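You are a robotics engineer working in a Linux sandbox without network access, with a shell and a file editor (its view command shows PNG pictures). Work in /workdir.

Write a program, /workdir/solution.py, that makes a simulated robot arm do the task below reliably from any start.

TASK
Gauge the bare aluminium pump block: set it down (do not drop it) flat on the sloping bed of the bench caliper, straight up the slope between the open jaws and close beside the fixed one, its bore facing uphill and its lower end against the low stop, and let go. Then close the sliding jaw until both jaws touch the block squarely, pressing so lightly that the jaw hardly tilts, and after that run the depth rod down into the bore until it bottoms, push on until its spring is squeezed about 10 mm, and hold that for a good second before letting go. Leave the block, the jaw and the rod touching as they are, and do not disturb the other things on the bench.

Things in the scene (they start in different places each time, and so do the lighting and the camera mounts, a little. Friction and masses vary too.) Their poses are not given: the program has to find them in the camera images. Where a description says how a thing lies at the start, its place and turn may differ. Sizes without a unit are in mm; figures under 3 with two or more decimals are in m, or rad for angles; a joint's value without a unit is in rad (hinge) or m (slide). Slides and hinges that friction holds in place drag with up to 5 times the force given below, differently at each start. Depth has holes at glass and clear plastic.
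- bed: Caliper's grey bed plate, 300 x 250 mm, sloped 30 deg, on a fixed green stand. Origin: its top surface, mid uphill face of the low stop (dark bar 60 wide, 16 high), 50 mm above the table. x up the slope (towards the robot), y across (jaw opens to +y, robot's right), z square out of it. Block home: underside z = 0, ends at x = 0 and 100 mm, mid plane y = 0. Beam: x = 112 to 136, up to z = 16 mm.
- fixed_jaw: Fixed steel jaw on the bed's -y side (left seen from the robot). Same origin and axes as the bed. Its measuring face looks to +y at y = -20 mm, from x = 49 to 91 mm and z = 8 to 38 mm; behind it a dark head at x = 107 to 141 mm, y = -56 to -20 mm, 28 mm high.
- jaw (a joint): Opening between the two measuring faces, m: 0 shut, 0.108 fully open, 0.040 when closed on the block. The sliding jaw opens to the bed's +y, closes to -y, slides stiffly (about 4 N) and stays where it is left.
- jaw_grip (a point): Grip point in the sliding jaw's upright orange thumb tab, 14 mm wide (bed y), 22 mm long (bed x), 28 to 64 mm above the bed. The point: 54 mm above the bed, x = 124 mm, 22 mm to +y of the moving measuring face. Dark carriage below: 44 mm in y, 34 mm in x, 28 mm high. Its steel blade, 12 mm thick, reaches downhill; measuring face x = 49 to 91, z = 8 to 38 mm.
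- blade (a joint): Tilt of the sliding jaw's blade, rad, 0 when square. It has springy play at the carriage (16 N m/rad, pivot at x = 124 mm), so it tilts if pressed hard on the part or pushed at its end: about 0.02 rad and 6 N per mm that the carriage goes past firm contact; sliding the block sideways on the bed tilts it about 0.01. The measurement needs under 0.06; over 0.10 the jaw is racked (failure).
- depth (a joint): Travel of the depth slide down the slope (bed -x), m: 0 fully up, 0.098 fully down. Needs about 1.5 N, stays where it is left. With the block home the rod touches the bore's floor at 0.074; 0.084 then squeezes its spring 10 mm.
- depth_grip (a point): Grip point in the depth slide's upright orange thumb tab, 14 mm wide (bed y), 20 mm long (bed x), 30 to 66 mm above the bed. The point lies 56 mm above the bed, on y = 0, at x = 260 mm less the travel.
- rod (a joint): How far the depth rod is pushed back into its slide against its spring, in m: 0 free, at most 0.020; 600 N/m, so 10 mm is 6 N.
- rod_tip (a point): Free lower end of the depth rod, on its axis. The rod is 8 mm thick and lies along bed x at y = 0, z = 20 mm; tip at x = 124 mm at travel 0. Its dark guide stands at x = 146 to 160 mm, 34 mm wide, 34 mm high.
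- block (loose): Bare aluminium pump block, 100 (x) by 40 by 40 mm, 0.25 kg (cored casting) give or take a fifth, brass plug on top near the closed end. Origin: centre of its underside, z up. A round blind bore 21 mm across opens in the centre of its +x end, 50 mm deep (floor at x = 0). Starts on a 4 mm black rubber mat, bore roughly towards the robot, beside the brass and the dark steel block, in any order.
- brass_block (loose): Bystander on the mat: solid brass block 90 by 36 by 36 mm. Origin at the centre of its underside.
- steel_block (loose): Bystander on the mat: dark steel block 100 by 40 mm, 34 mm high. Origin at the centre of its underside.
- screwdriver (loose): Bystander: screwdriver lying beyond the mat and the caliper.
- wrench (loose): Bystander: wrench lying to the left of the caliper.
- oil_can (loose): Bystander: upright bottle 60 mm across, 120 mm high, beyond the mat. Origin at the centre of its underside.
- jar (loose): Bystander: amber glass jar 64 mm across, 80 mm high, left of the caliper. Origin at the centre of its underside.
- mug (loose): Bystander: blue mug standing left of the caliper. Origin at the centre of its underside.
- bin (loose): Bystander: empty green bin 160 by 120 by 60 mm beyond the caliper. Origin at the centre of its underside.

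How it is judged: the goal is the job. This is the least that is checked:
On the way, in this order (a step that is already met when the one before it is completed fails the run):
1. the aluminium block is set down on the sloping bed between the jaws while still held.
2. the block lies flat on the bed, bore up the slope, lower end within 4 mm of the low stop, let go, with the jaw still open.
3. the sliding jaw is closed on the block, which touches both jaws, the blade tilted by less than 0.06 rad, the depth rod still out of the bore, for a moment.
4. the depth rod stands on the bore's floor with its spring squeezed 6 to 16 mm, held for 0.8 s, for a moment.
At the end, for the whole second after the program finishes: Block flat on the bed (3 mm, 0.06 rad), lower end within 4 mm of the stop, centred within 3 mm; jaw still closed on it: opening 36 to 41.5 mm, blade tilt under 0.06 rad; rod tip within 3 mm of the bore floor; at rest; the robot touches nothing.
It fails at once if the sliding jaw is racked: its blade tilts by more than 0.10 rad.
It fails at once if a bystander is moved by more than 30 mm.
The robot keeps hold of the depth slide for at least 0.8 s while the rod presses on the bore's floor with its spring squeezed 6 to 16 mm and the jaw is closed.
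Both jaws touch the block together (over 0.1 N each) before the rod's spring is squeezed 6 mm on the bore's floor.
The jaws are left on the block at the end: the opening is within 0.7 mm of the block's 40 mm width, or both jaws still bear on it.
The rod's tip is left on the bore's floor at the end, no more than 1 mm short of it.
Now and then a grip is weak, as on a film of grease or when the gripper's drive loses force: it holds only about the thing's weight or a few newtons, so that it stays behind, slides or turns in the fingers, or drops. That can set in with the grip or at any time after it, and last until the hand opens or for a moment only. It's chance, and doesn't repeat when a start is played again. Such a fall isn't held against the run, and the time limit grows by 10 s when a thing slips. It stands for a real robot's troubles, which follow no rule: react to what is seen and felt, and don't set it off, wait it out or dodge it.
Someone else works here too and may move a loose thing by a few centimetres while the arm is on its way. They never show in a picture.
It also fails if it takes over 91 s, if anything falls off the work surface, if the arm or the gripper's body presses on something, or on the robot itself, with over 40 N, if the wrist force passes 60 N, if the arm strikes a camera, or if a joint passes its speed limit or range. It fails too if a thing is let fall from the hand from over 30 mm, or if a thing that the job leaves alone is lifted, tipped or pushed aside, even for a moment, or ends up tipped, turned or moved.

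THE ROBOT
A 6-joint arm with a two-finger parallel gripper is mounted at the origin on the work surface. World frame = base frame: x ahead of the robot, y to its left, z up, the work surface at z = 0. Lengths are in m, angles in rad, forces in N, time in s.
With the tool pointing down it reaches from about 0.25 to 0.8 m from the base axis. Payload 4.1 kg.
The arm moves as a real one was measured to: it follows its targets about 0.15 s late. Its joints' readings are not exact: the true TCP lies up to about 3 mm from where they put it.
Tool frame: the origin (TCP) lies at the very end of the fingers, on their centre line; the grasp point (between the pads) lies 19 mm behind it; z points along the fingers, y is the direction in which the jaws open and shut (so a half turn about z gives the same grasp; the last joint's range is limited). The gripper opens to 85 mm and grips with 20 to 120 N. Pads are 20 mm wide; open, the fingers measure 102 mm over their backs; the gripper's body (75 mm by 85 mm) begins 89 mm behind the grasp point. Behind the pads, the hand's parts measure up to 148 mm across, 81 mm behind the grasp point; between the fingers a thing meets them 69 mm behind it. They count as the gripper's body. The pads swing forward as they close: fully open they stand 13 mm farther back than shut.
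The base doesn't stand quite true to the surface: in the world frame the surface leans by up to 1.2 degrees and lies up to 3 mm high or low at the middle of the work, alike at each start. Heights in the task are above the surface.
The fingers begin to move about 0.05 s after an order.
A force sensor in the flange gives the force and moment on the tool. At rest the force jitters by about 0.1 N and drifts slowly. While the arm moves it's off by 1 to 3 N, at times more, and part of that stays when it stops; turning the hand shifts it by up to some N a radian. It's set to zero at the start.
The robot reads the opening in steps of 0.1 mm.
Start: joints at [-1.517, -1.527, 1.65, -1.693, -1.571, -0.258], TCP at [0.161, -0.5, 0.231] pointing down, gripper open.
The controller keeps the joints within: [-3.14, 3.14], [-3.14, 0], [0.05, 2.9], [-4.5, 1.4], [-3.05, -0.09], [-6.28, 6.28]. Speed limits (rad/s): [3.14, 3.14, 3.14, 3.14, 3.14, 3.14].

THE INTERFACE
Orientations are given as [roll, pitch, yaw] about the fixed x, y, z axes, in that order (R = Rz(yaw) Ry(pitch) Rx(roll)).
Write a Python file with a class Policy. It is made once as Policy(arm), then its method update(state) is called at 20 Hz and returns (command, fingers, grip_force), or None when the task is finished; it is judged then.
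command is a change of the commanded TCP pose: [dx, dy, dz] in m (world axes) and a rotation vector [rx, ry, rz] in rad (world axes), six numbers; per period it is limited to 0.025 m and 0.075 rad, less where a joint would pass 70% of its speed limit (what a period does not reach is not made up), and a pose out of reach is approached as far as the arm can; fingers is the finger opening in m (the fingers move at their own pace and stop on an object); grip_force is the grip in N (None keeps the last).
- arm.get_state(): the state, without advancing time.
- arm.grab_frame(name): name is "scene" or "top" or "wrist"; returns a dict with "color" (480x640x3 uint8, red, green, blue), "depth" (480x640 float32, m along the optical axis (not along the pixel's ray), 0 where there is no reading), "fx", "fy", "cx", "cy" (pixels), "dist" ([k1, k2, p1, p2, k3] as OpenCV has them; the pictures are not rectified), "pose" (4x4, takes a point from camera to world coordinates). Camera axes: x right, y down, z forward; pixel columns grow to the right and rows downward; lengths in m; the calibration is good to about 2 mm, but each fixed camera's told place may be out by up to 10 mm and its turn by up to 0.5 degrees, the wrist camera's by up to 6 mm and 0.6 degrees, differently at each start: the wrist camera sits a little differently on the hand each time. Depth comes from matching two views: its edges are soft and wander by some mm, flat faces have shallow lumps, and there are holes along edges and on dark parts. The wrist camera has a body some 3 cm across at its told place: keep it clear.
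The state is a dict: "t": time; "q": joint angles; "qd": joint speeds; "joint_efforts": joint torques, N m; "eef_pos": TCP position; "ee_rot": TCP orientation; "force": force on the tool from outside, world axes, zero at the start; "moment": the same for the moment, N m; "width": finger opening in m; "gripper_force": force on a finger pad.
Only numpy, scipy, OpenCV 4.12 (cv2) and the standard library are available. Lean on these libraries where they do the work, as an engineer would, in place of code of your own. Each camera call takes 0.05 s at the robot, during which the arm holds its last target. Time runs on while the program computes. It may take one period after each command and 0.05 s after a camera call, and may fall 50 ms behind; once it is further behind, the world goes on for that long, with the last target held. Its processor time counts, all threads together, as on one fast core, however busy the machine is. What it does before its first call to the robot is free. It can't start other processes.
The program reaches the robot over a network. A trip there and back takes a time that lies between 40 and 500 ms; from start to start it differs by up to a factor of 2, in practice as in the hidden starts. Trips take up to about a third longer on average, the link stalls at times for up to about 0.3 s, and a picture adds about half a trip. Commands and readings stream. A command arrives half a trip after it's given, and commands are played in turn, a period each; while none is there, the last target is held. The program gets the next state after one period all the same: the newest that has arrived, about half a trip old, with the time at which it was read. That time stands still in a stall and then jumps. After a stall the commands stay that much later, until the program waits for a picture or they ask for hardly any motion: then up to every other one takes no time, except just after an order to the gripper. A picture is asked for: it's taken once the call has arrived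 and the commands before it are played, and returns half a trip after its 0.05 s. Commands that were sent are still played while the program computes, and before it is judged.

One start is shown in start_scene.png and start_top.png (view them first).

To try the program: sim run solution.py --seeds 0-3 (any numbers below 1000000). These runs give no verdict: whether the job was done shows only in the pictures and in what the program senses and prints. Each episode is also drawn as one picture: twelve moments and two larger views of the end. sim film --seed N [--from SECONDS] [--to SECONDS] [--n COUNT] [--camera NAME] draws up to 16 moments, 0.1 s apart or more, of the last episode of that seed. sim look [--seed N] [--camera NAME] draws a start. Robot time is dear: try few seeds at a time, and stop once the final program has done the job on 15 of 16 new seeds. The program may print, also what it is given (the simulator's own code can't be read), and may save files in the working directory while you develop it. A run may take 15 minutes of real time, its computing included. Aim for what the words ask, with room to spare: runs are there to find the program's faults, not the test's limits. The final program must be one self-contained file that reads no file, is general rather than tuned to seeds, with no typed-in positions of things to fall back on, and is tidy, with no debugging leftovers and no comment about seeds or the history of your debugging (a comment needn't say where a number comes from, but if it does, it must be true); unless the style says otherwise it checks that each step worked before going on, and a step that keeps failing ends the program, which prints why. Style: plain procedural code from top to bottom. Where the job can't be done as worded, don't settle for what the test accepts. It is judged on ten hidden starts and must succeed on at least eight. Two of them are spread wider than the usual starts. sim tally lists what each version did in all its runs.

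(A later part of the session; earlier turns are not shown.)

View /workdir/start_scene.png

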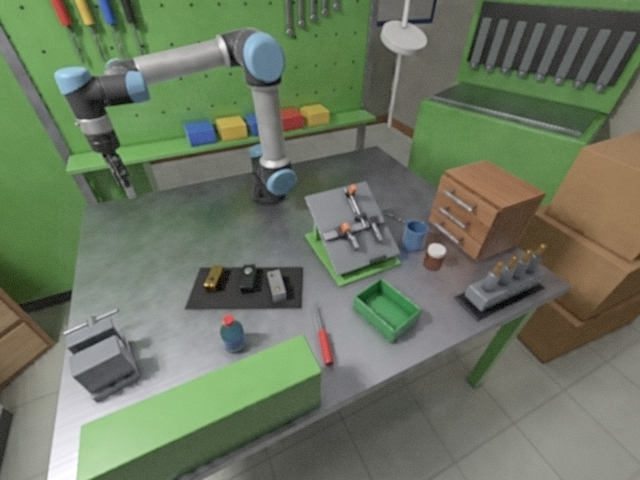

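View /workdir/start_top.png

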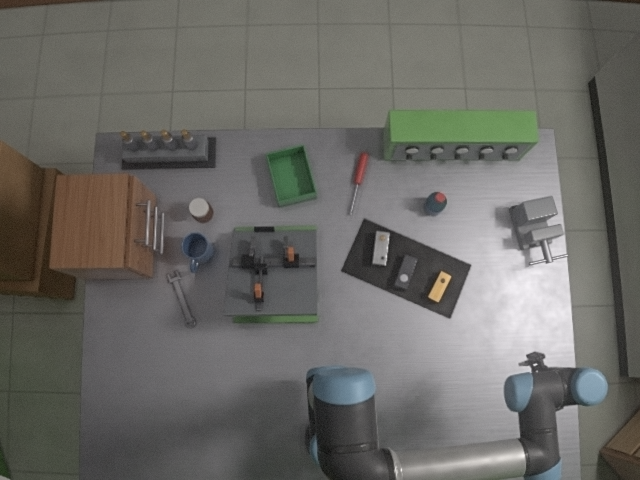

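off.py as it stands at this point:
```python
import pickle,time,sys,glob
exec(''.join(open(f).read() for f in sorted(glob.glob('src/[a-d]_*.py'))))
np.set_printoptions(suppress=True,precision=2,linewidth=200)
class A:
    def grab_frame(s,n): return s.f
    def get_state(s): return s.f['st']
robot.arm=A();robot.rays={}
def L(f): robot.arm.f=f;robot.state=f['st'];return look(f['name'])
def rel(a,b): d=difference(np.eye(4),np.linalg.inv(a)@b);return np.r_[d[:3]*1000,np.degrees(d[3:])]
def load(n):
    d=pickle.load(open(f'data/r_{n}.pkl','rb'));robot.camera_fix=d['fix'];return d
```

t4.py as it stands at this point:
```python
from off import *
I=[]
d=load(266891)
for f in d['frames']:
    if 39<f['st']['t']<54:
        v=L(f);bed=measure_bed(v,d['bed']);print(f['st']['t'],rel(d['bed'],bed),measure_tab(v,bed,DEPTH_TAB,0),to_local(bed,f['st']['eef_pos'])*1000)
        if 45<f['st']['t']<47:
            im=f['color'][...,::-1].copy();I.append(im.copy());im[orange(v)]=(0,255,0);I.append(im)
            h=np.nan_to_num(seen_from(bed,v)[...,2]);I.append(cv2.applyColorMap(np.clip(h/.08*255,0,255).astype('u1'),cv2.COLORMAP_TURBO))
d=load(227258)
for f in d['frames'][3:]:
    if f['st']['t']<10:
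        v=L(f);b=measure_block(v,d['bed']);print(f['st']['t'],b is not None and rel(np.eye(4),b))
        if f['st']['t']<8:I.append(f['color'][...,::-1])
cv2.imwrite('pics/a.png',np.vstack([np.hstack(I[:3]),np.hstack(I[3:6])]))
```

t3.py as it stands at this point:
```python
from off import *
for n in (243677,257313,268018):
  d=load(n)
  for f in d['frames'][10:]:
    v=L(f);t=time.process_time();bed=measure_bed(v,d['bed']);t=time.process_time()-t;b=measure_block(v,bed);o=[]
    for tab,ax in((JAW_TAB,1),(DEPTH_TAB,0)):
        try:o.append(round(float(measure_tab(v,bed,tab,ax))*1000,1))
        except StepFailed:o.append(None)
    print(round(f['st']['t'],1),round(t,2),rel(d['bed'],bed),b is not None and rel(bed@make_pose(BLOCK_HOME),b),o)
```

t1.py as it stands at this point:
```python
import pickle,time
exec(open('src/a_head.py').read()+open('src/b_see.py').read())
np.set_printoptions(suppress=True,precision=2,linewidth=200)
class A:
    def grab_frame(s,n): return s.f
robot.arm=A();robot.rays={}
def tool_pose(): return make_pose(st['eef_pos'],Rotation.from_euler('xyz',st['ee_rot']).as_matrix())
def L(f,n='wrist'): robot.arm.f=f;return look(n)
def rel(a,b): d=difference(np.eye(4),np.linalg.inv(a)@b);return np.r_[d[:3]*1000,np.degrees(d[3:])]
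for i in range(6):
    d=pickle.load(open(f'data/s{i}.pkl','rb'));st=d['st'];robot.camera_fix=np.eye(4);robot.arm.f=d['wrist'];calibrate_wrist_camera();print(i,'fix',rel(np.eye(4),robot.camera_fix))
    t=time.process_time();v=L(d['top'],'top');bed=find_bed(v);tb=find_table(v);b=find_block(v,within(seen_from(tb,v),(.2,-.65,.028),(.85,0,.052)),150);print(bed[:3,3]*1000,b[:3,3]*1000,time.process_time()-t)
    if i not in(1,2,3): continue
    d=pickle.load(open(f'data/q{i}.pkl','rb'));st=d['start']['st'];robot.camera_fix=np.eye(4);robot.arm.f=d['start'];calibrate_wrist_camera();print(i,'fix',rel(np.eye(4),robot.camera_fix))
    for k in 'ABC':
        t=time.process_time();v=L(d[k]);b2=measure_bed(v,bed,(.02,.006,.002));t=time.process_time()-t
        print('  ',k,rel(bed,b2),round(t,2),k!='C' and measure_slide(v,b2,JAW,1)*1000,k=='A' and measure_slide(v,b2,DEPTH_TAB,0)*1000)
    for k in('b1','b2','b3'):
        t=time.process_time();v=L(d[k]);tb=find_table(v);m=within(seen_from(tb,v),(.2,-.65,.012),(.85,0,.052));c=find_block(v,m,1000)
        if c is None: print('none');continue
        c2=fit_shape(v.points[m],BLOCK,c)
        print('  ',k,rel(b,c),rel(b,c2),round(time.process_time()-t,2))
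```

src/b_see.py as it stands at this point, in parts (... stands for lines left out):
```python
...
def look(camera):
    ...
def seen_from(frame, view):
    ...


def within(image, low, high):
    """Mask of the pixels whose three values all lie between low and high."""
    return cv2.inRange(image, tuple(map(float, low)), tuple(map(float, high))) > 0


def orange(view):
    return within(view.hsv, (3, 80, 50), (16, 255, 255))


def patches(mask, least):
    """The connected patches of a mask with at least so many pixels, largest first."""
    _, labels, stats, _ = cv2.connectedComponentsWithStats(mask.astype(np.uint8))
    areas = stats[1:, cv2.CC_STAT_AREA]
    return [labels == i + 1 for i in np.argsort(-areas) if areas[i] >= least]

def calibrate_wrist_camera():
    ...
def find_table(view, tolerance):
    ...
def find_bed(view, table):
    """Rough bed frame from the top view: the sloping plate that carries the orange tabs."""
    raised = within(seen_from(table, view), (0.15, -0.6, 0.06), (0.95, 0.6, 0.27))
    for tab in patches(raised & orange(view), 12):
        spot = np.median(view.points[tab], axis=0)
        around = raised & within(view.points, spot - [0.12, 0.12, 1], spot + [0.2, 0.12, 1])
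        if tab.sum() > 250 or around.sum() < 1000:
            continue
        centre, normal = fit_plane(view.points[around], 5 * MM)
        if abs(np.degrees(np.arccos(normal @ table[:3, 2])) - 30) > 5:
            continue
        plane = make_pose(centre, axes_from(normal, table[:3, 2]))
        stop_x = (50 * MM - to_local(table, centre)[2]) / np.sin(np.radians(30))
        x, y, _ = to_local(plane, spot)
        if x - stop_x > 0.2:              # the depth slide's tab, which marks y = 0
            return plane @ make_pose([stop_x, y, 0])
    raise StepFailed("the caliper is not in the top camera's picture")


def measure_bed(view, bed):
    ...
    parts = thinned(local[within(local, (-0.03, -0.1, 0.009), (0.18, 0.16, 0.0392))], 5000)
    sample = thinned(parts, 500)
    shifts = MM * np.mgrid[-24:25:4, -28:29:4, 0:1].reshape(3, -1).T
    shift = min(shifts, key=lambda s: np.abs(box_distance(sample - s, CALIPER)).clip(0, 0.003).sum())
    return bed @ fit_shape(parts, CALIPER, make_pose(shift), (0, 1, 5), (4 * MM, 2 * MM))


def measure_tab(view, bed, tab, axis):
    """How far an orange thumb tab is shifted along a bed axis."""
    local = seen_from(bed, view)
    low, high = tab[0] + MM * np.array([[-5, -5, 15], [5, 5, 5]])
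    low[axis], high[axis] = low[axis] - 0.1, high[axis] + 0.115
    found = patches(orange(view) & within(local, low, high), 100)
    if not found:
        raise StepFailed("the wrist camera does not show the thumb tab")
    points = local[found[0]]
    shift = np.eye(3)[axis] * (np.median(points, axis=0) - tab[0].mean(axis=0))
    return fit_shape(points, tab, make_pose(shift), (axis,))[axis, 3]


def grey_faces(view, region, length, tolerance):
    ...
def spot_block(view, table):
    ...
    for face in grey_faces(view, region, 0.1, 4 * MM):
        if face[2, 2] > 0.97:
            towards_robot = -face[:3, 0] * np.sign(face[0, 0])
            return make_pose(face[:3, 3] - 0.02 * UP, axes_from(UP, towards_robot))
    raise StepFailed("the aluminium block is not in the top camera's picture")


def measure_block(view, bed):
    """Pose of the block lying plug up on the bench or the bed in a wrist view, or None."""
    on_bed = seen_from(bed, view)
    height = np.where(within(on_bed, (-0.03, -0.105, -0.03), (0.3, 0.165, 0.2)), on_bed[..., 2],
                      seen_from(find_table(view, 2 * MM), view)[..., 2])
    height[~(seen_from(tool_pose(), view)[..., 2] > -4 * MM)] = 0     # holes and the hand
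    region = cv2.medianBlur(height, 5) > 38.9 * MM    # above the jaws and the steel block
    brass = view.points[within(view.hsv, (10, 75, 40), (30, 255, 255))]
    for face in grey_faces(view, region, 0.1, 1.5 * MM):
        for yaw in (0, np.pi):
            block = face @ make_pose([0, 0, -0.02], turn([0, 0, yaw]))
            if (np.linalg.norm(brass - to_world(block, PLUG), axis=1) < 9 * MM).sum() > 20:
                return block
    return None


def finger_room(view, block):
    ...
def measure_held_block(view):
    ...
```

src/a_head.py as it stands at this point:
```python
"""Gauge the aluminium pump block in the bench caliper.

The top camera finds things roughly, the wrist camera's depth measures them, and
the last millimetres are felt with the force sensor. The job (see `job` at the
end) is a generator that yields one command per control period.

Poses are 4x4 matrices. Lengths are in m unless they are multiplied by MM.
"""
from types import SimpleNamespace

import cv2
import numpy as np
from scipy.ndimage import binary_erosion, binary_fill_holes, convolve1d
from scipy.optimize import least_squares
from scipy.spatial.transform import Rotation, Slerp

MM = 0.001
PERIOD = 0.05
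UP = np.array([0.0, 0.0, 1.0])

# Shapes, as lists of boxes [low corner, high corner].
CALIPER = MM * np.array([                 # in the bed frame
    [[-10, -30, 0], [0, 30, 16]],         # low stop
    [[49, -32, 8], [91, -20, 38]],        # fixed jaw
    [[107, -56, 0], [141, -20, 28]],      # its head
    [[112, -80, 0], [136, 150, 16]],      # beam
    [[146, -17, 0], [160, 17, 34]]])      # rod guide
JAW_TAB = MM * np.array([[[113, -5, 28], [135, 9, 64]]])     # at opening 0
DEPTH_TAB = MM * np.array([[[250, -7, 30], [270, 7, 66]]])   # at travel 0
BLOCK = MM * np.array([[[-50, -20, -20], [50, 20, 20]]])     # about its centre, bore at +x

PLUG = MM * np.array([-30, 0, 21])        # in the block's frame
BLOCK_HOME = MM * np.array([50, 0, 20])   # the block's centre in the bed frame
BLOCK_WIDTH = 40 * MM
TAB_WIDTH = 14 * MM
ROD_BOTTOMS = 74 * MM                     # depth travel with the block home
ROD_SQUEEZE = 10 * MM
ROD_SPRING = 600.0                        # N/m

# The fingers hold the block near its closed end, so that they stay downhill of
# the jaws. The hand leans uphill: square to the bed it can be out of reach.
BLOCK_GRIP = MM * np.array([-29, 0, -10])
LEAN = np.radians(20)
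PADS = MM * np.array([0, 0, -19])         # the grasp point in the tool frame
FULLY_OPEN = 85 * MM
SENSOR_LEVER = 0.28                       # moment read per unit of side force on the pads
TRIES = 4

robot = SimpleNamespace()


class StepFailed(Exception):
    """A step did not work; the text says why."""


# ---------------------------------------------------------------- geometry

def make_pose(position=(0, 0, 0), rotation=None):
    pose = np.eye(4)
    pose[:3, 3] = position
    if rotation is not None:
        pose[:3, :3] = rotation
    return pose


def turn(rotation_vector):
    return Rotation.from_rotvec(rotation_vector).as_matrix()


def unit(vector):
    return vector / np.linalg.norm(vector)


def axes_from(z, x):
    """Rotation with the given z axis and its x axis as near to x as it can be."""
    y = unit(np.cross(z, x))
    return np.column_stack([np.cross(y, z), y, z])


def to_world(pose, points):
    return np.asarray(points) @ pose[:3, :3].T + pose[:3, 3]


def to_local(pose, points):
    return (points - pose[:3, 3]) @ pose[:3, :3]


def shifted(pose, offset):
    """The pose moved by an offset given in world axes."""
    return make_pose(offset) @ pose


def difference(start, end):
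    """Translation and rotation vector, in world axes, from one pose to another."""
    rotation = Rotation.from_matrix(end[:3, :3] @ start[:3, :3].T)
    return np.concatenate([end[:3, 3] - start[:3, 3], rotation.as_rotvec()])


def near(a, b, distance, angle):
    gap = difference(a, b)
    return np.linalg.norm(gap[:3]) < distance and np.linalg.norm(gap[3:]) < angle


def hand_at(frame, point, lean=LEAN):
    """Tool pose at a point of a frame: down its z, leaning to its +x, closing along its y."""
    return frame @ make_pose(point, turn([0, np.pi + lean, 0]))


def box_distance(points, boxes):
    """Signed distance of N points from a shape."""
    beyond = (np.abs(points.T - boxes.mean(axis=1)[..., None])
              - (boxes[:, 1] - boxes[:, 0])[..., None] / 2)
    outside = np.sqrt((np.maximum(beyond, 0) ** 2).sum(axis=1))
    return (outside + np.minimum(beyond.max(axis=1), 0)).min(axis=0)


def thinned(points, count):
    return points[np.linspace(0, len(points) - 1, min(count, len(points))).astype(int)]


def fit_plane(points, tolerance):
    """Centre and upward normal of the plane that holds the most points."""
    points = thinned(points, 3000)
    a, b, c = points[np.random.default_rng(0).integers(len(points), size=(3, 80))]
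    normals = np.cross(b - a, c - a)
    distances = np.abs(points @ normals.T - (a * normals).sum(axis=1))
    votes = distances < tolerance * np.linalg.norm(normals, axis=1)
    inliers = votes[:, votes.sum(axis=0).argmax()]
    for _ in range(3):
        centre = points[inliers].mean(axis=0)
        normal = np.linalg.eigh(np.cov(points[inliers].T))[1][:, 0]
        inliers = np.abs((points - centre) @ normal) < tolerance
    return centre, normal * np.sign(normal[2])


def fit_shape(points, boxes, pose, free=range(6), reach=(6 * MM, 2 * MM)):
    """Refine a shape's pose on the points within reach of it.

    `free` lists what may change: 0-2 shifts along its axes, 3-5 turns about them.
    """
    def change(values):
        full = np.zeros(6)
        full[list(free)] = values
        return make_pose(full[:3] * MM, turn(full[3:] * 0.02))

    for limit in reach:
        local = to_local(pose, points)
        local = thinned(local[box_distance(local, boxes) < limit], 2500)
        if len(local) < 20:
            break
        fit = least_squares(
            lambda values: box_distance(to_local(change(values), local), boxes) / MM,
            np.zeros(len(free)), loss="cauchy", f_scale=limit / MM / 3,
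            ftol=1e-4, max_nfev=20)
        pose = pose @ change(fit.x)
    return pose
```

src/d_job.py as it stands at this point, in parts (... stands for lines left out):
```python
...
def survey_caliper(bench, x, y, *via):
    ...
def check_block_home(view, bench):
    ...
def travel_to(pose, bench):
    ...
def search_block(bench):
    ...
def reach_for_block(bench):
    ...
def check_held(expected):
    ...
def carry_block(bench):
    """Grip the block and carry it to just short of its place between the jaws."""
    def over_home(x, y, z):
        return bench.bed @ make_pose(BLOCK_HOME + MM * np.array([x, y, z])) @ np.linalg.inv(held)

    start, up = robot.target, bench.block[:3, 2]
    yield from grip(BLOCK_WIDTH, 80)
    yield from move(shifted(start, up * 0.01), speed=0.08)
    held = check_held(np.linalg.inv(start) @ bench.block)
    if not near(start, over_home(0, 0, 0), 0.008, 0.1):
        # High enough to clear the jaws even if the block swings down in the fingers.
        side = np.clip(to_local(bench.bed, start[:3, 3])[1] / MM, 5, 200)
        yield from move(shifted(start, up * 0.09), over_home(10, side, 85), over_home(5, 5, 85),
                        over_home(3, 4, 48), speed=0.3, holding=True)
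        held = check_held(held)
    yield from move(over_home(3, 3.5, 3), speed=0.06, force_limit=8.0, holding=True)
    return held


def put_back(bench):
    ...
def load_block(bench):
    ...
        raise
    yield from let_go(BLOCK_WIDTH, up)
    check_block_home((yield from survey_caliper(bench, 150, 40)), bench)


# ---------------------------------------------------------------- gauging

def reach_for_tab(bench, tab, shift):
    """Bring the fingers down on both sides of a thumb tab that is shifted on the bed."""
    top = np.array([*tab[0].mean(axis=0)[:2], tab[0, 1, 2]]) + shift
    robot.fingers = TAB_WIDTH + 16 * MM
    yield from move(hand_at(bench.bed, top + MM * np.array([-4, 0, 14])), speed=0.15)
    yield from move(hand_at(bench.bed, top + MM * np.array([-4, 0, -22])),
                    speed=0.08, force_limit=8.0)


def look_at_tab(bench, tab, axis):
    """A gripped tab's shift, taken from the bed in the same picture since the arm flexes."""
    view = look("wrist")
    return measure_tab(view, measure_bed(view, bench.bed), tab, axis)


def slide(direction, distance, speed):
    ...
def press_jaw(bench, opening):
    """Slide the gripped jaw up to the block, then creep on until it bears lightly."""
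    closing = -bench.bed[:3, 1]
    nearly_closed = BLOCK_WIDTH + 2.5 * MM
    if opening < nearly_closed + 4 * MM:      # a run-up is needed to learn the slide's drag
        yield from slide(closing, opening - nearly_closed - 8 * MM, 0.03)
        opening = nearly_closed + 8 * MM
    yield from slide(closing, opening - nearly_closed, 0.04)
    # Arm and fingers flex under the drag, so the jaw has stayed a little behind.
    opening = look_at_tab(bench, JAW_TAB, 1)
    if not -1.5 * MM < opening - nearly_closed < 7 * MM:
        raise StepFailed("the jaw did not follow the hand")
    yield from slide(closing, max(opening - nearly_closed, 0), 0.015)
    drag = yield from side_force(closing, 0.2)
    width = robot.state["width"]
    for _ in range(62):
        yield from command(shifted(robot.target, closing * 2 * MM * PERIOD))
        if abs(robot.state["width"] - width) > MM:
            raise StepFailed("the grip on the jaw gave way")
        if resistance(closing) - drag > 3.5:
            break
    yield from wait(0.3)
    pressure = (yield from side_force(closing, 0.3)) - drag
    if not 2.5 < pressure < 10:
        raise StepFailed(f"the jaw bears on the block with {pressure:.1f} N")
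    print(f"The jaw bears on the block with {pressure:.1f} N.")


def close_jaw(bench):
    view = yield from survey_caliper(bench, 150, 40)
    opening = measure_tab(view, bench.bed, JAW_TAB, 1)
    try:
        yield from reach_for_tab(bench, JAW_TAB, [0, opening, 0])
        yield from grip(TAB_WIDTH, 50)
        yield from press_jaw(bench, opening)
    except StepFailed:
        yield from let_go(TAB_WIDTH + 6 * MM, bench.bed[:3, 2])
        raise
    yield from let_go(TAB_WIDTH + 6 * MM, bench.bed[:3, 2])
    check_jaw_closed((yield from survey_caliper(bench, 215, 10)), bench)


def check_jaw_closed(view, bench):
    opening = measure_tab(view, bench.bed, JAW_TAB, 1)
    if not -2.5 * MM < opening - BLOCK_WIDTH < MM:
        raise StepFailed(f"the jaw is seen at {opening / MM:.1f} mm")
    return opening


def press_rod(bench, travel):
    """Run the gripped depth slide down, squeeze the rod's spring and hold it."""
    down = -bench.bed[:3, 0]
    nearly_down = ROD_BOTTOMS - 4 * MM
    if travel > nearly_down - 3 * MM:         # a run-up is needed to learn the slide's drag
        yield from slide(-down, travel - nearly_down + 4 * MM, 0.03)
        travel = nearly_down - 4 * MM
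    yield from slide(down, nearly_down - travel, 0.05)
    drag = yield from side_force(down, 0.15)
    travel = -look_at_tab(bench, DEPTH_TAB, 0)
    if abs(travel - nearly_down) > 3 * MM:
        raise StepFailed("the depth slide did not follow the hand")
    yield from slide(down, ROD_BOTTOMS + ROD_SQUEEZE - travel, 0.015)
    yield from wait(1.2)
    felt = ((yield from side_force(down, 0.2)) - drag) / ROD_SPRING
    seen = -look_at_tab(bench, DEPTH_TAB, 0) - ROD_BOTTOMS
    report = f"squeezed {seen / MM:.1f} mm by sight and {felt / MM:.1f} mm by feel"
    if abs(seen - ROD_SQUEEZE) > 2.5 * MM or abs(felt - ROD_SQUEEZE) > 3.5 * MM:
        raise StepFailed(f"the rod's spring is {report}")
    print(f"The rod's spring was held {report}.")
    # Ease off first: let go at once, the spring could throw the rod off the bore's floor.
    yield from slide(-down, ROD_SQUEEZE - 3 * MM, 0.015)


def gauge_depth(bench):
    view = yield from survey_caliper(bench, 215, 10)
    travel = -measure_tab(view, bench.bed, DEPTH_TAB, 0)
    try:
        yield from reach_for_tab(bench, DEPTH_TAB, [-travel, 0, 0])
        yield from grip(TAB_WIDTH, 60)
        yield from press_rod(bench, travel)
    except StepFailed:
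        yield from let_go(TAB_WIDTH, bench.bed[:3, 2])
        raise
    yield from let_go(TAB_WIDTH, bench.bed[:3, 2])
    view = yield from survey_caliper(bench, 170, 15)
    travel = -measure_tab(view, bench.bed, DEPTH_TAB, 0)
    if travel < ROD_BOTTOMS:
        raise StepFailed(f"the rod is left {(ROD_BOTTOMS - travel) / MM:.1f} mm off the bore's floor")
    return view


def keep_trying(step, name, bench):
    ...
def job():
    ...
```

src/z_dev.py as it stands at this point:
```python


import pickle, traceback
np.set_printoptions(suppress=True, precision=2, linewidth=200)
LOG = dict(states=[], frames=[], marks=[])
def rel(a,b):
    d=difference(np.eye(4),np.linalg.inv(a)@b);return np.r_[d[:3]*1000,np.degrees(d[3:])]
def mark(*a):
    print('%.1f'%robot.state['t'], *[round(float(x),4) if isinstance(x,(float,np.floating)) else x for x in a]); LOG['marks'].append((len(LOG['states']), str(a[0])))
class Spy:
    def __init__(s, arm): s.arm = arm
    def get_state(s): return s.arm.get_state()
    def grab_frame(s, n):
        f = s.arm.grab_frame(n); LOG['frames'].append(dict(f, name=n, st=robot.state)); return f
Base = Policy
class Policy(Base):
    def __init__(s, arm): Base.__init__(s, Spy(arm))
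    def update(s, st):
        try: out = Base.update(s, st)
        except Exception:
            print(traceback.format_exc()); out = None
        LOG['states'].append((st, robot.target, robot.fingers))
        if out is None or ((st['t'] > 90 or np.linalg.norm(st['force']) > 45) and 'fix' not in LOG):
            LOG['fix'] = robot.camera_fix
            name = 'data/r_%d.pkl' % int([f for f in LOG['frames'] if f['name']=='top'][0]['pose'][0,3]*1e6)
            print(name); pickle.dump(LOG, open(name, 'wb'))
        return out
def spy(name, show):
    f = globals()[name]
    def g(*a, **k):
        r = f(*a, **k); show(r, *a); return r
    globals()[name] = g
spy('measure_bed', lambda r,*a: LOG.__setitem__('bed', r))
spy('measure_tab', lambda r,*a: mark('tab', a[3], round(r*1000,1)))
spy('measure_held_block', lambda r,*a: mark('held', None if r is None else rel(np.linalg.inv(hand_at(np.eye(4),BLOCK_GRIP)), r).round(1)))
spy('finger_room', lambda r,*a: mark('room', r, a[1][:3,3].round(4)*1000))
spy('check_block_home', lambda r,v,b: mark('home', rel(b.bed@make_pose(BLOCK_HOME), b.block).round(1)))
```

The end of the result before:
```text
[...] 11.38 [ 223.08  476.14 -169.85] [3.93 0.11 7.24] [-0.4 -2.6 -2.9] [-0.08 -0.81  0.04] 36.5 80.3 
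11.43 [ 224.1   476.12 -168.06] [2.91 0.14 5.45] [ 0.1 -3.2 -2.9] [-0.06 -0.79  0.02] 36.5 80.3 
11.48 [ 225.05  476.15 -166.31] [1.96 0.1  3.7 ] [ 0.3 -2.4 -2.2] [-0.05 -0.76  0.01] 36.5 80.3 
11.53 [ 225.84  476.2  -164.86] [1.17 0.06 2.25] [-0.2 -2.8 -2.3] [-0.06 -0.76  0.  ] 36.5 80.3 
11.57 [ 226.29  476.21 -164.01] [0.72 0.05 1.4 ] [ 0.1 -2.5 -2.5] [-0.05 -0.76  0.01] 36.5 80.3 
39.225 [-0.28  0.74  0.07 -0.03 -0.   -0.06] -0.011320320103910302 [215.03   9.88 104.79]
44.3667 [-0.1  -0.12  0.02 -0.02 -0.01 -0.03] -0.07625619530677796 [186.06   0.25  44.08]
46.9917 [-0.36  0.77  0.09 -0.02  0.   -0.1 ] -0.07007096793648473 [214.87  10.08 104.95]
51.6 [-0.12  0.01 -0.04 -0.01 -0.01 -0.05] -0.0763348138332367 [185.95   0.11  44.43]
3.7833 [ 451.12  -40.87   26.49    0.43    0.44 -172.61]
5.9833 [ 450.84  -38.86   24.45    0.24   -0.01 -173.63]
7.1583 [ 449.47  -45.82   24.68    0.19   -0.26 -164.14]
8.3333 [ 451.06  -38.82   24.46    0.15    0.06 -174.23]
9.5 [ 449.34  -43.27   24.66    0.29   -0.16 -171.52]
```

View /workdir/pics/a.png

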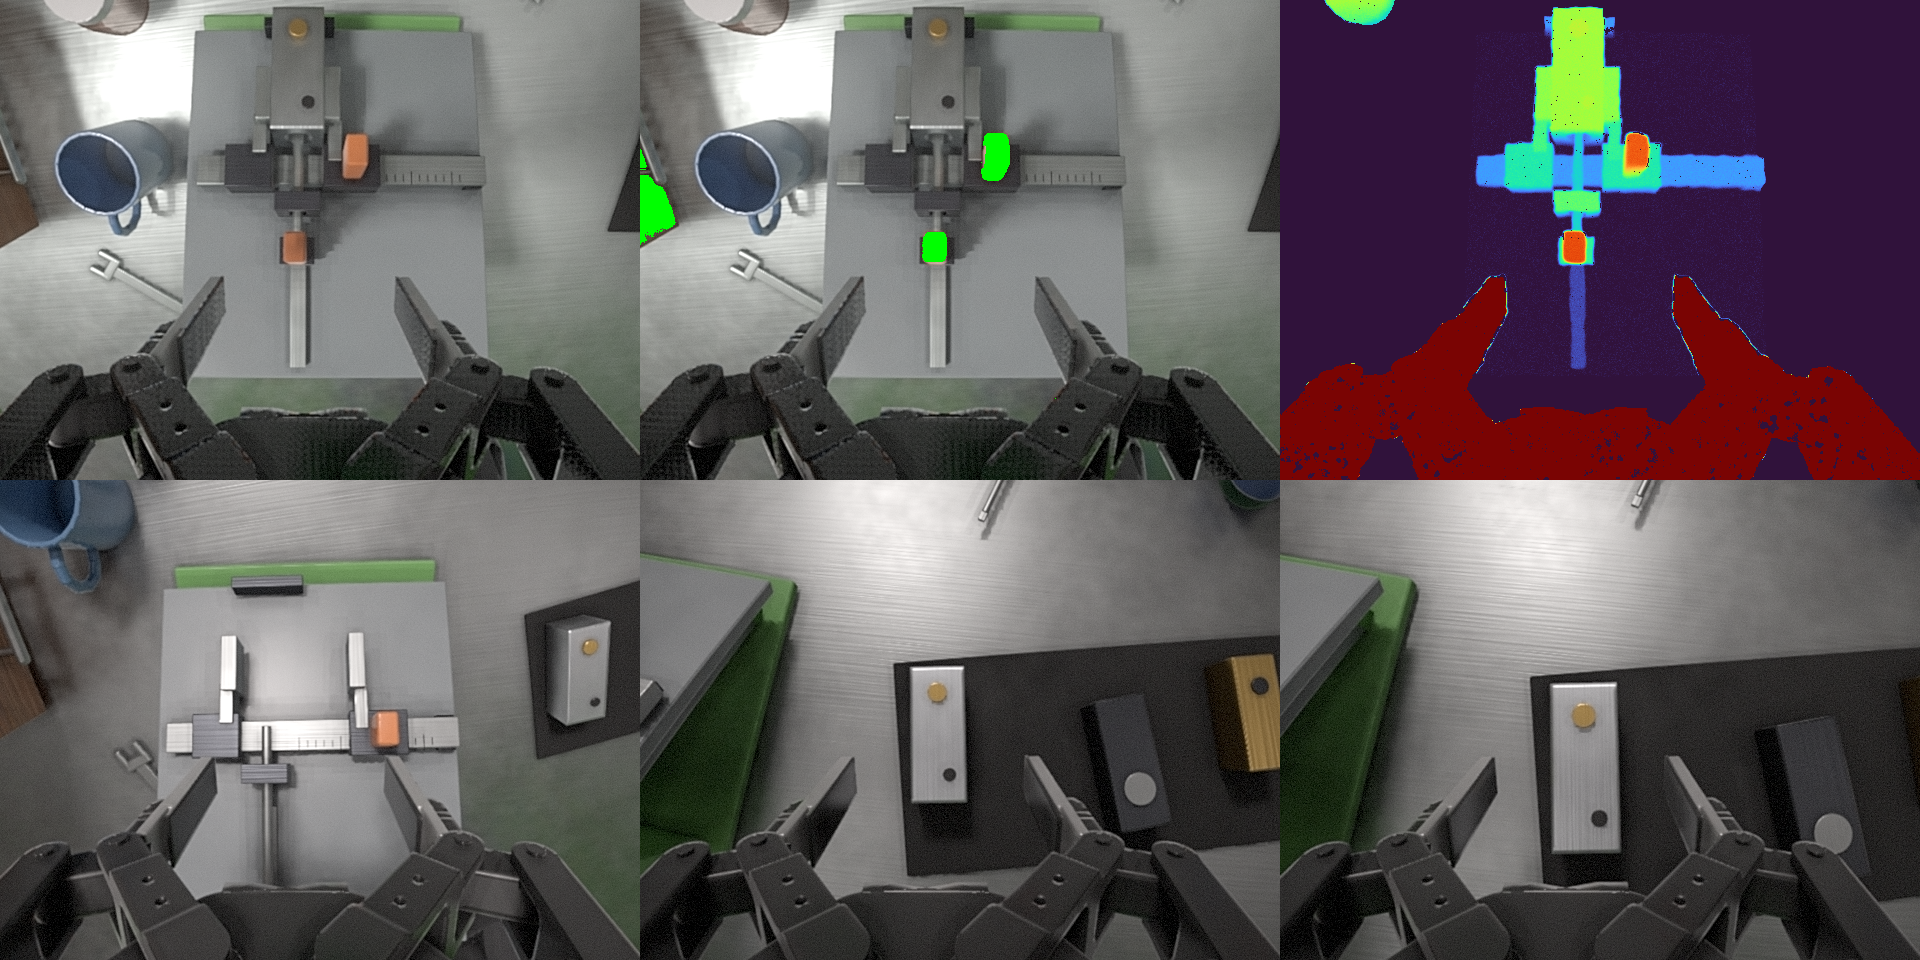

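```bash
cd /workdir; cat > t4.py <<'E'
from off import *
import off
I=[]
d=load(266891)
for f in d['frames']:
    if 44<f['st']['t']<45:
        v=L(f);bed=measure_bed(v,d['bed'])
        im=f['color'][...,::-1].copy();I.append(im.copy());im[orange(v)]=(0,255,0);I.append(im)
        h=np.nan_to_num(seen_from(bed,v)[...,2]);I.append(cv2.applyColorMap(np.clip(h/.08*255,0,255).astype('u1'),cv2.COLORMAP_TURBO))
d=load(227258)
p0=off.patches
def p(m,l): I.append(np.dstack([m*255]*3));return p0(m,l)
off.patches=p
f0=off.fit_shape
def fs(*a):
    r=f0(*a);print(len(a[0]),rel(a[2],r),np.percentile(box_distance(to_local(a[2],a[0][np.isfinite(a[0][:,0])]),a[1]),[0,10,50,90,100])*1000);return r
off.fit_shape=fs
for f in d['frames'][3:]:
    if 5<f['st']['t']<10:
        v=L(f);b=measure_block(v,d['bed'])
cv2.imwrite('pics/a.png',np.vstack([np.hstack(I[:3]),np.hstack(I[3:6])]))
E
python3 t4.py
```

View /workdir/pics/a.png

```text
436 [ 1.28  1.73  0.   -0.    0.   -1.02] [-18.54  -9.46  -2.27  -1.58  -0.24]
636 [-1.71 -4.6   0.   -0.    0.    8.25] [-19.88 -14.88  -3.17  -1.73  -0.89]
434 [ 1.6   1.23  0.    0.   -0.   -0.92] [-18.07  -8.57  -2.15  -1.4   -0.67]
539 [-1.56 -2.17  0.    0.   -0.    0.56] [-19.98 -16.87  -2.53  -1.69  -0.69]
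```

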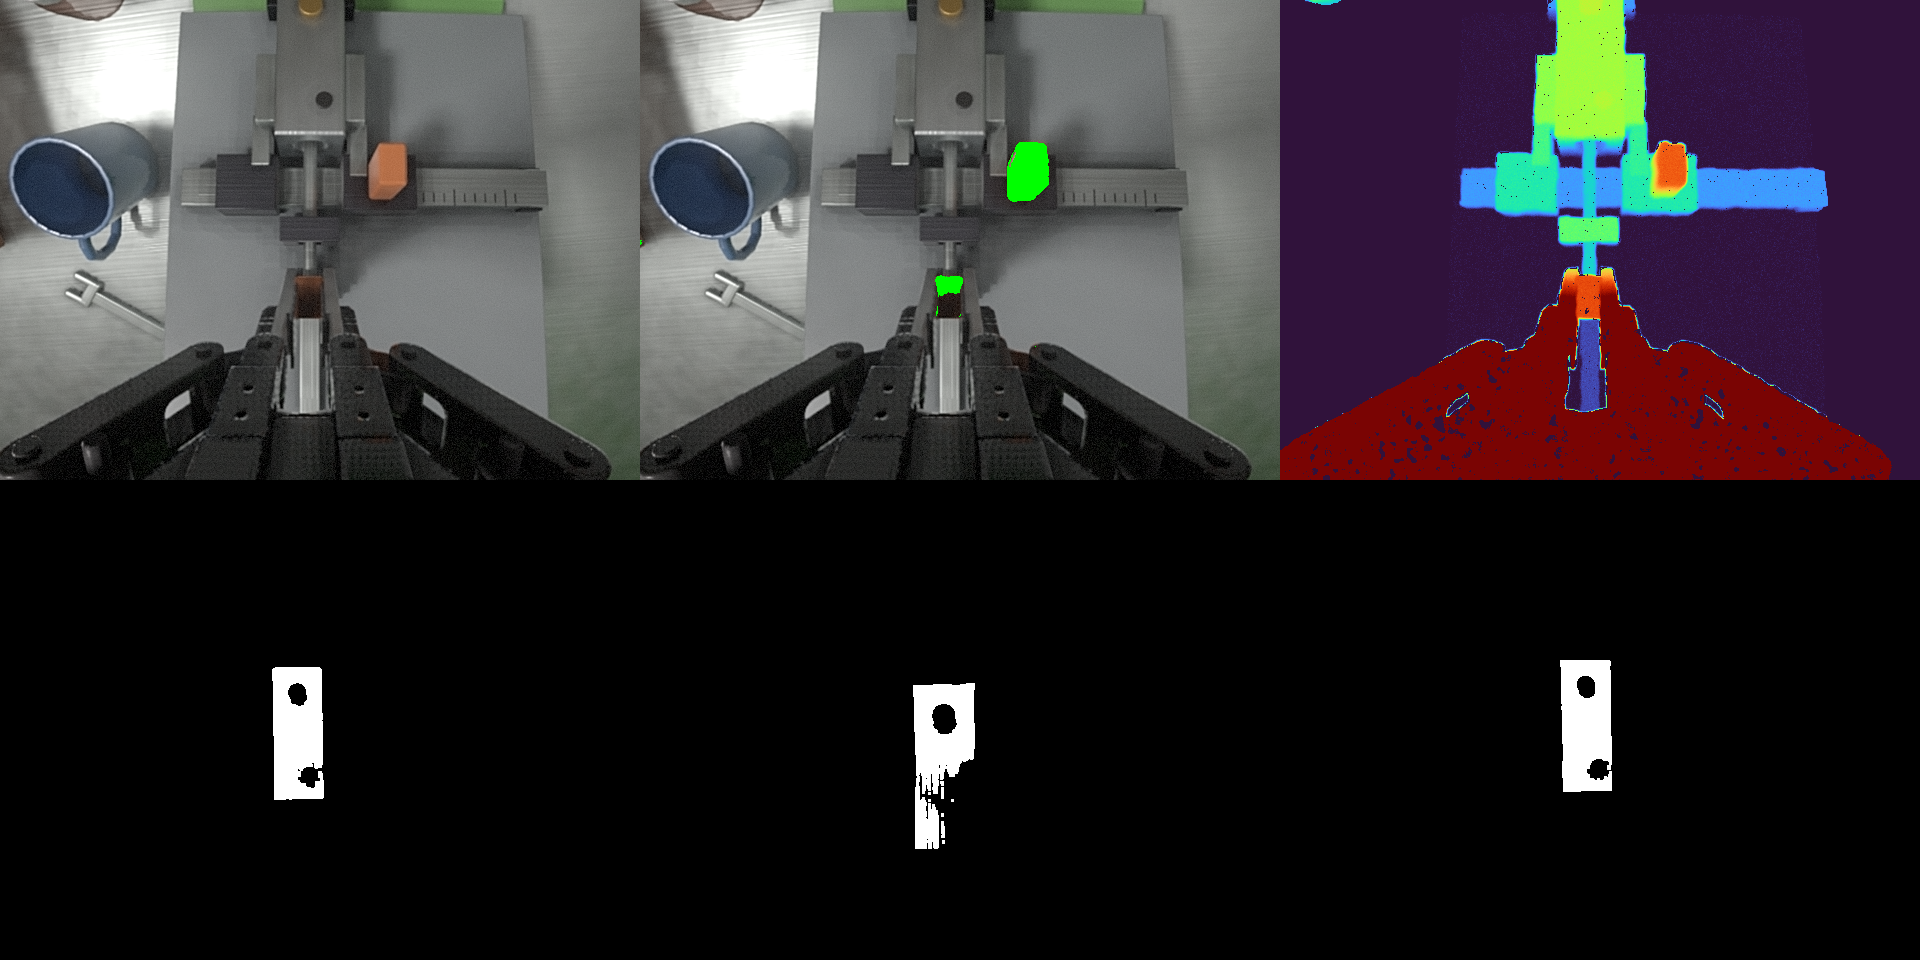

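```bash
cd /workdir; python3 - <<'E'
s=open('src/b_see.py').read()
a=s.index("def measure_tab");b=s.index("def measure_block")
s=s[:a]+'''def middle_of(image, low, high, axis, what):
    """Middle, along an axis, of the largest patch of points in a box (corners in mm)."""
    found = patches(within(image, MM * np.array(low), MM * np.array(high)), 100)
    if not found:
        raise StepFailed(f"the wrist camera does not show {what}")
    return np.percentile(image[found[0]][:, axis], (3, 97)).mean()


def measure_opening(view, bed):
    """The jaw's opening, from the top of its sliding blade."""
    blade = middle_of(seen_from(bed, view), (53, 10, 36), (87, 110, 39), 1, "the sliding jaw")
    return blade - 6 * MM + BLOCK_WIDTH / 2


def measure_travel(view, bed):
    """The depth slide's travel, from the top of its thumb tab."""
    tab = middle_of(seen_from(bed, view), (145, -4.5, 63), (275, 4.5, 69), 0, "the depth slide")
    return DEPTH_TAB[0] - tab


def flat_faces(view, mask, length, tolerance):
    """Frames on the patches of a mask that are flat faces of 40 mm by `length`."""
    mask = cv2.morphologyEx(mask.astype(np.uint8), cv2.MORPH_OPEN, np.ones((3, 3)))
    for patch in patches(mask, 150):
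        points = view.points[patch & np.isfinite(view.points[..., 0])]
        centre, normal = fit_plane(points, tolerance)
        plane = make_pose(centre, axes_from(normal, [1, 0, 0]))
        flat = to_local(plane, points)
        flat = (flat[np.abs(flat[:, 2]) < tolerance, :2] / MM).astype(np.float32)
        middle, sides, angle = cv2.minAreaRect(flat)
        if np.abs(MM * np.sort(sides) - [BLOCK_WIDTH, length]).max() < 3 * tolerance:
            angle = np.radians(angle + 90 * (sides[1] > sides[0]))
            yield plane @ make_pose(MM * np.array([*middle, 0]), turn([0, 0, angle]))


def spot_block(view, table):
    """Rough pose of the block from the top view, its bore taken to face the robot."""
    region = within(seen_from(table, view), (0.2, -0.7, 0.028), (0.85, 0.5, 0.052))
    faces = [face for least_brightness in (120, 85, 25)
             for grey in [within(view.hsv, (0, 0, least_brightness), (180, 70, 255))]
             for face in flat_faces(view, region & grey, 0.1, 4 * MM) if face[2, 2] > 0.97]
    if not faces:
        raise StepFailed("the aluminium block is not in the top camera's picture")
    face = min(faces, key=lambda face: abs(to_local(table, face[:3, 3])[2] - 43 * MM))
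    return make_pose(face[:3, 3] - 0.02 * UP, axes_from(UP, -face[:3, 0] * np.sign(face[0, 0])))


'''+s[b:]
s=s.replace("grey_faces(view, region, 0.1, 1.5","flat_faces(view, region, 0.1, 1.7")
s=s.replace('''def orange(view):
    return within(view.hsv, (3, 80, 50), (16, 255, 255))


''','').replace('''    for tab in patches(raised & orange(view), 12):''','''    orange = within(view.hsv, (3, 80, 50), (16, 255, 255))
    for tab in patches(raised & orange, 12):''')
open('src/b_see.py','w').write(s)
s=open('src/a_head.py').read().replace("binary_erosion, binary_fill_holes, ","")
a=s.index("JAW_TAB = ");b=s.index("BLOCK = MM")
s=s[:a]+s[b:]
s=s.replace("BLOCK_WIDTH = 40","""JAW_TAB = MM * np.array([124, 2, 64])     # middle of its top, at opening 0
DEPTH_TAB = MM * np.array([260, 0, 66])   # middle of its top, at travel 0
BLOCK_WIDTH = 40""")
open('src/a_head.py','w').write(s)
s=open('src/d_job.py').read()
s=s.replace("measure_tab(view, bench.bed, JAW_TAB, 1)","measure_opening(view, bench.bed)").replace("-measure_tab(view, bench.bed, DEPTH_TAB, 0)","measure_travel(view, bench.bed)")
s=s.replace("-look_at_tab(bench, DEPTH_TAB, 0)","measure_travel(*look_under_load(bench))").replace("look_at_tab(bench, JAW_TAB, 1)","measure_opening(*look_under_load(bench))")
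a=s.index("def look_at_tab");b=s.index("def slide")
s=s[:a]+'''def look_under_load(bench):
    """A wrist view and the bed frame in it, which shifts as the arm flexes."""
    view = look("wrist")
    return view, measure_bed(view, bench.bed)


'''+s[b:]
s=s.replace('''def reach_for_tab(bench, tab, shift):
    """Bring the fingers down on both sides of a thumb tab that is shifted on the bed."""
    top = np.array([*tab[0].mean(axis=0)[:2], tab[0, 1, 2]]) + shift
''','''def reach_for_tab(bench, top):
    """Bring the fingers down on both sides of the thumb tab with the given top."""
''').replace("JAW_TAB, [0, opening, 0]","JAW_TAB + [0, opening, 0]").replace("DEPTH_TAB, [-travel, 0, 0]","DEPTH_TAB - [travel, 0, 0]")
s=s.replace('''    yield from grip(BLOCK_WIDTH, 80)
    yield from move(shifted(start, up * 0.01), speed=0.08)
''','''    # Lightly at first: as the pads tighten they swing forward and press the block down.
    yield from grip(BLOCK_WIDTH, 30)
    yield from move(shifted(start, up * 0.01), speed=0.08)
    robot.grip_force = 80
    yield from wait(0.15)
''')
open('src/d_job.py','w').write(s)
s=open('src/z_dev.py').read().replace("spy('measure_tab', lambda r,*a: mark('tab', a[3], round(r*1000,1)))","spy('measure_opening', lambda r,*a: mark('tab jaw', round(r*1000,1)))\nspy('measure_travel', lambda r,*a: mark('tab rod', round(r*1000,1)))")
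open('src/z_dev.py','w').write(s)
E
cat > t3.py <<'E'
from off import *
for n in sorted(glob.glob('data/r_*.pkl')):
  d=load(n[7:-4]);v=L(d['frames'][2]);t=time.process_time();b0=spot_block(v,find_table(v,.004));print(n,round(time.process_time()-t,2));J=[];D=[];B=[];M=[]
  for f in d['frames'][3:]:
    v=L(f);p=to_local(d['bed'],f['st']['eef_pos'])
    if f['st']['t']<11:
        b=measure_block(v,d['bed']);M.append(b is not None and rel(b0,b)[[0,1,5]].round(1));continue
    if p[0]<.1 or p[1]>.15: continue
    bed=measure_bed(v,d['bed']);b=measure_block(v,bed)
    for fn,o in((measure_opening,J),(measure_travel,D)):
        try:o.append(round(float(fn(v,bed))*1000,1))
        except StepFailed:o.append(None)
    B.append(b is not None and rel(bed@make_pose(BLOCK_HOME),b)[[0,1,5]].round(1))
  print('   ',*M);print('   ',J,D);print('   ',*B)
E
OMP_NUM_THREADS=1 python3 t3.py
```

```text
data/r_227258.pkl 0.04
    [ 4.6 -3.5  2.5] [ 6.9 -3.7  2.5] [ 6.5 -3.9  2.6] [ 7.1 -3.7  2.9] [ 6.9 -3.9  3. ]
    [83.6, 83.3, 44.8, 38.3, 39.2, 39.9, 39.7, 38.8] [None, None, None, 7.3, 7.5, 70.5, 83.8, 77.4]
    [ 0.3  1.6 -0.3] [ 0.4  1.4 -0.3] [ 0.   1.9 -1. ] [ 0.3 -1.   1. ] [ 1.  -0.7  1.1] False [ 0.4  0.3 -0.3] [ 0.9 -0.8  0.8]
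data/r_229013.pkl 0.02
    [-9.4 11.5  1.1] [-8.7 14.2  1.7] False False False
    [90.7, 92.2, 40.3, 38.7, 40.3, 39.4, 39.2] [None, None, None, 12.6, 12.5, 82.9, 77.3]
    [ 0.9  0.6 -0.5] [0.1 0.3 0.6] [0.7 0.7 0.3] [ 0.8  0.3 -0.6] False [ 1.3  0.8 -0.3] [ 1.   0.2 -0.5]
data/r_232388.pkl 0.02
    False [-10.5   3.7  -1.7] [-11.2   3.1  -1.6]
    [96.5, 96.3, 44.3, 39.0, 39.2, 39.5, 39.8, 39.5] [None, None, None, 1.8, 2.1, 70.0, 83.6, 78.7]
    [ 0.4  0.5 -0.5] [ 0.4 -0.1 -0.8] [-0.4  0.1  0.4] [ 0.9 -0.5 -0.3] [ 1.2 -0.2  0.6] False [-0.2 -0.4  0.5] [ 0.3 -0.2 -0.3]
data/r_236649.pkl 0.03
    False [-13.1  -4.5   2.4] [-13.5  -5.2   2.9]
    [93.0, 93.0, 45.5, 39.0, 38.8, 39.7, 40.0, 39.7] [None, None, None, 5.8, 6.4, 70.1, 84.4, 78.7]
    [ 0.4 -0.5 -0.5] [ 0.2  0.1 -0.3] [ 0.   0.2 -1.1] [ 0.6 -0.9  0.8] [ 0.3 -0.9 -0. ] False [ 0.1  0.1 -0. ] [ 0.4  0.5 -0.2]
data/r_242962.pkl 0.03
    False [-4.7 -0.4  0.9] [-4.5 -0.8  1.8]
    [86.3, 86.0, 44.8, 38.7, 39.2, 39.6, 39.9, 39.7] [None, None, None, 10.5, 10.4, 70.9, 83.6, 76.8]
    [-0.1  0.2 -0.5] [ 0.7 -0.1 -0.4] [ 0.  -0.2 -0.2] [ 0.9 -0.8 -0.3] [ 0.8 -0.2  0.1] False [ 2.2  0.3 -0. ] [ 0.1 -0.1  0.3]
data/r_243677.pkl 0.03
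    False [ 4.5  5.1 -0.7] False False False
    [91.9, 92.9, 40.4, 39.7, 40.4, 40.1, 40.1] [None, None, None, 10.5, 10.6, 84.0, 78.1]
    [ 0.1  1.1 -0.2] [-0.3  1.6 -0.9] [-0.5  0.2  0.1] [ 0.2  0.4 -0.5] False [0.3 0.3 0.3] [0.1 0.3 0.7]
data/r_244819.pkl 0.03
    False [12.2  5.7  4.6] [12.3  5.7  4.5]
    [99.2, 99.4, 44.8, 39.5, 40.2, 40.2, 40.3, 39.5] [None, None, None, 11.9, 11.8, 70.9, 84.4, 78.5]
    [ 0.1 -0.1  0.3] [ 0.4  0.1 -0.2] [-0.5  0.1 -0.6] [ 0.3  0.1 -0.2] [-0.2  0.3 -0.2] False [ 0.4  0.9 -0.5] [ 0.6  0.3 -0.1]
data/r_248426.pkl 0.02
    False [-2.3  9.   0.1] [-2.5  9.   0.5]
    [103.0, 103.0, 102.8, 43.9, 38.7, 39.0, 39.9, 39.7, 39.7] [None, None, None, None, 11.7, 11.5, 70.8, 84.3, 77.9]
    [ 0.  -0.3 -0. ] [ 0.  -0.2 -0.1] [ 0.5 -0.5  0. ] [ 0.1  0.2 -0.6] [ 0.9 -0.5  0.8] [ 0.9 -0.2  0.2] False [ 2.   0.3 -0. ] [-0.   0.1  0. ]
data/r_257313.pkl 0.02
    False [ -1.3 -10.2  -2.8] [ -2.1 -10.   -2.3]
    [103.6, 103.3, 43.9, 38.8, 38.8, 39.7, 40.0, 39.4] [None, None, None, 4.2, 4.1, 70.1, 84.0, 78.1]
    [ 0.1 -0.5 -0.7] [-0.1 -0.3 -0.1] [-0.6  0.3 -0.8] [ 0.3 -1.1  1.1] [ 0.3 -1.   1.6] False [1.  0.2 0.9] [0.1 0.1 0.4]
data/r_262319.pkl 0.02
    False [ 3.4 -6.9 -0.9] [ 2.9 -7.4 -0.8]
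    [82.3, 82.4, 45.2, 38.8, 39.4, 39.9, 40.0, 39.4] [None, None, None, 5.4, 5.3, 70.4, 84.3, 77.8]
    [ 1.   0.4 -0.8] [ 0.8  0.5 -0.1] [ 0.1  0.7 -0.4] [ 0.4 -0.3 -0.3] [ 0.5 -0.1 -0.1] False [-0.   0.2  0.6] [ 1.1  0.4 -1. ]
data/r_262556.pkl 0.03
    [ 1.5  4.4 -0. ] [ 2.   6.  -0.4] [ 2.4  6.2 -0.1]
    [101.5, 101.3, 45.1, 38.5, 39.5, 39.7, 39.7, 38.7] [None, None, None, 7.4, 7.2, 70.5, 84.3, 78.3]
    [0.2 0.2 0.3] [ 0.3  0.5 -0.5] [-0.1  0.8 -0. ] [ 0.2 -0.2 -0. ] [ 0.7 -0.6  0.5] False [ 0.3  0.4 -0.5] [ 0.6 -0.1  0. ]
data/r_266891.pkl 0.02
    False [16.1  4.3  2.3] [16.5  4.4  1.6]
    [98.8, 98.7, 45.1, 38.9, 38.6, 39.6, 38.9, 39.7, 39.3, 39.9, 39.1, 39.9] [None, None, None, 12.5, 12.4, 70.5, 70.0, 70.2, 69.7, 69.4, 68.8, 69.8]
    [-0.   0.1 -1. ] [ 0.7  0.4 -0.5] [0.1 0.  0.2] [ 0.5 -0.3  0.7] [ 0.7 -0.9 -0.1] False [ 0.6 -0.5  0.1] False [ 0.6 -0.2  0.5] False [ 0.6 -0.5 -0.3] False
data/r_268018.pkl 0.03
    False [-1.2 -2.5 -0.4] [-1.8 -2.1 -0.7]
    [82.8, 82.5, 45.0, 39.6, 39.9, 39.7, 39.7, 39.8] [None, None, None, 2.7, 2.6, 71.2, 83.7, 77.9]
    [ 0.1  0.3 -1.2] [-0.4 -0.2 -0.5] [-0.4 -0.2  0.1] [ 0.2 -0.2  1.2] [ 0.8  1.  -0.8] False [ 0.8  0.3 -1. ] [0.7 0.3 0.3]
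data/r_269071.pkl 0.02
    [-2.9 -1.6  6.3] [-2.4  3.5 -0.3] [-2.4  4.1 -0.2]
    [100.6, 100.3, 45.1, 38.6, 38.3, 39.5, 39.8, 39.6] [None, None, None, 4.2, 4.6, 69.9, 84.3, 78.1]
    [ 0.3 -0.1  0.1] [ 0.  -0.5 -0.2] [-0.3  0.   0. ] [ 0.5  0.2 -1.7] [ 0.5 -0.6  0.2] False [0.2 0.  0.3] [ 0.8  0.2 -0.3]
```

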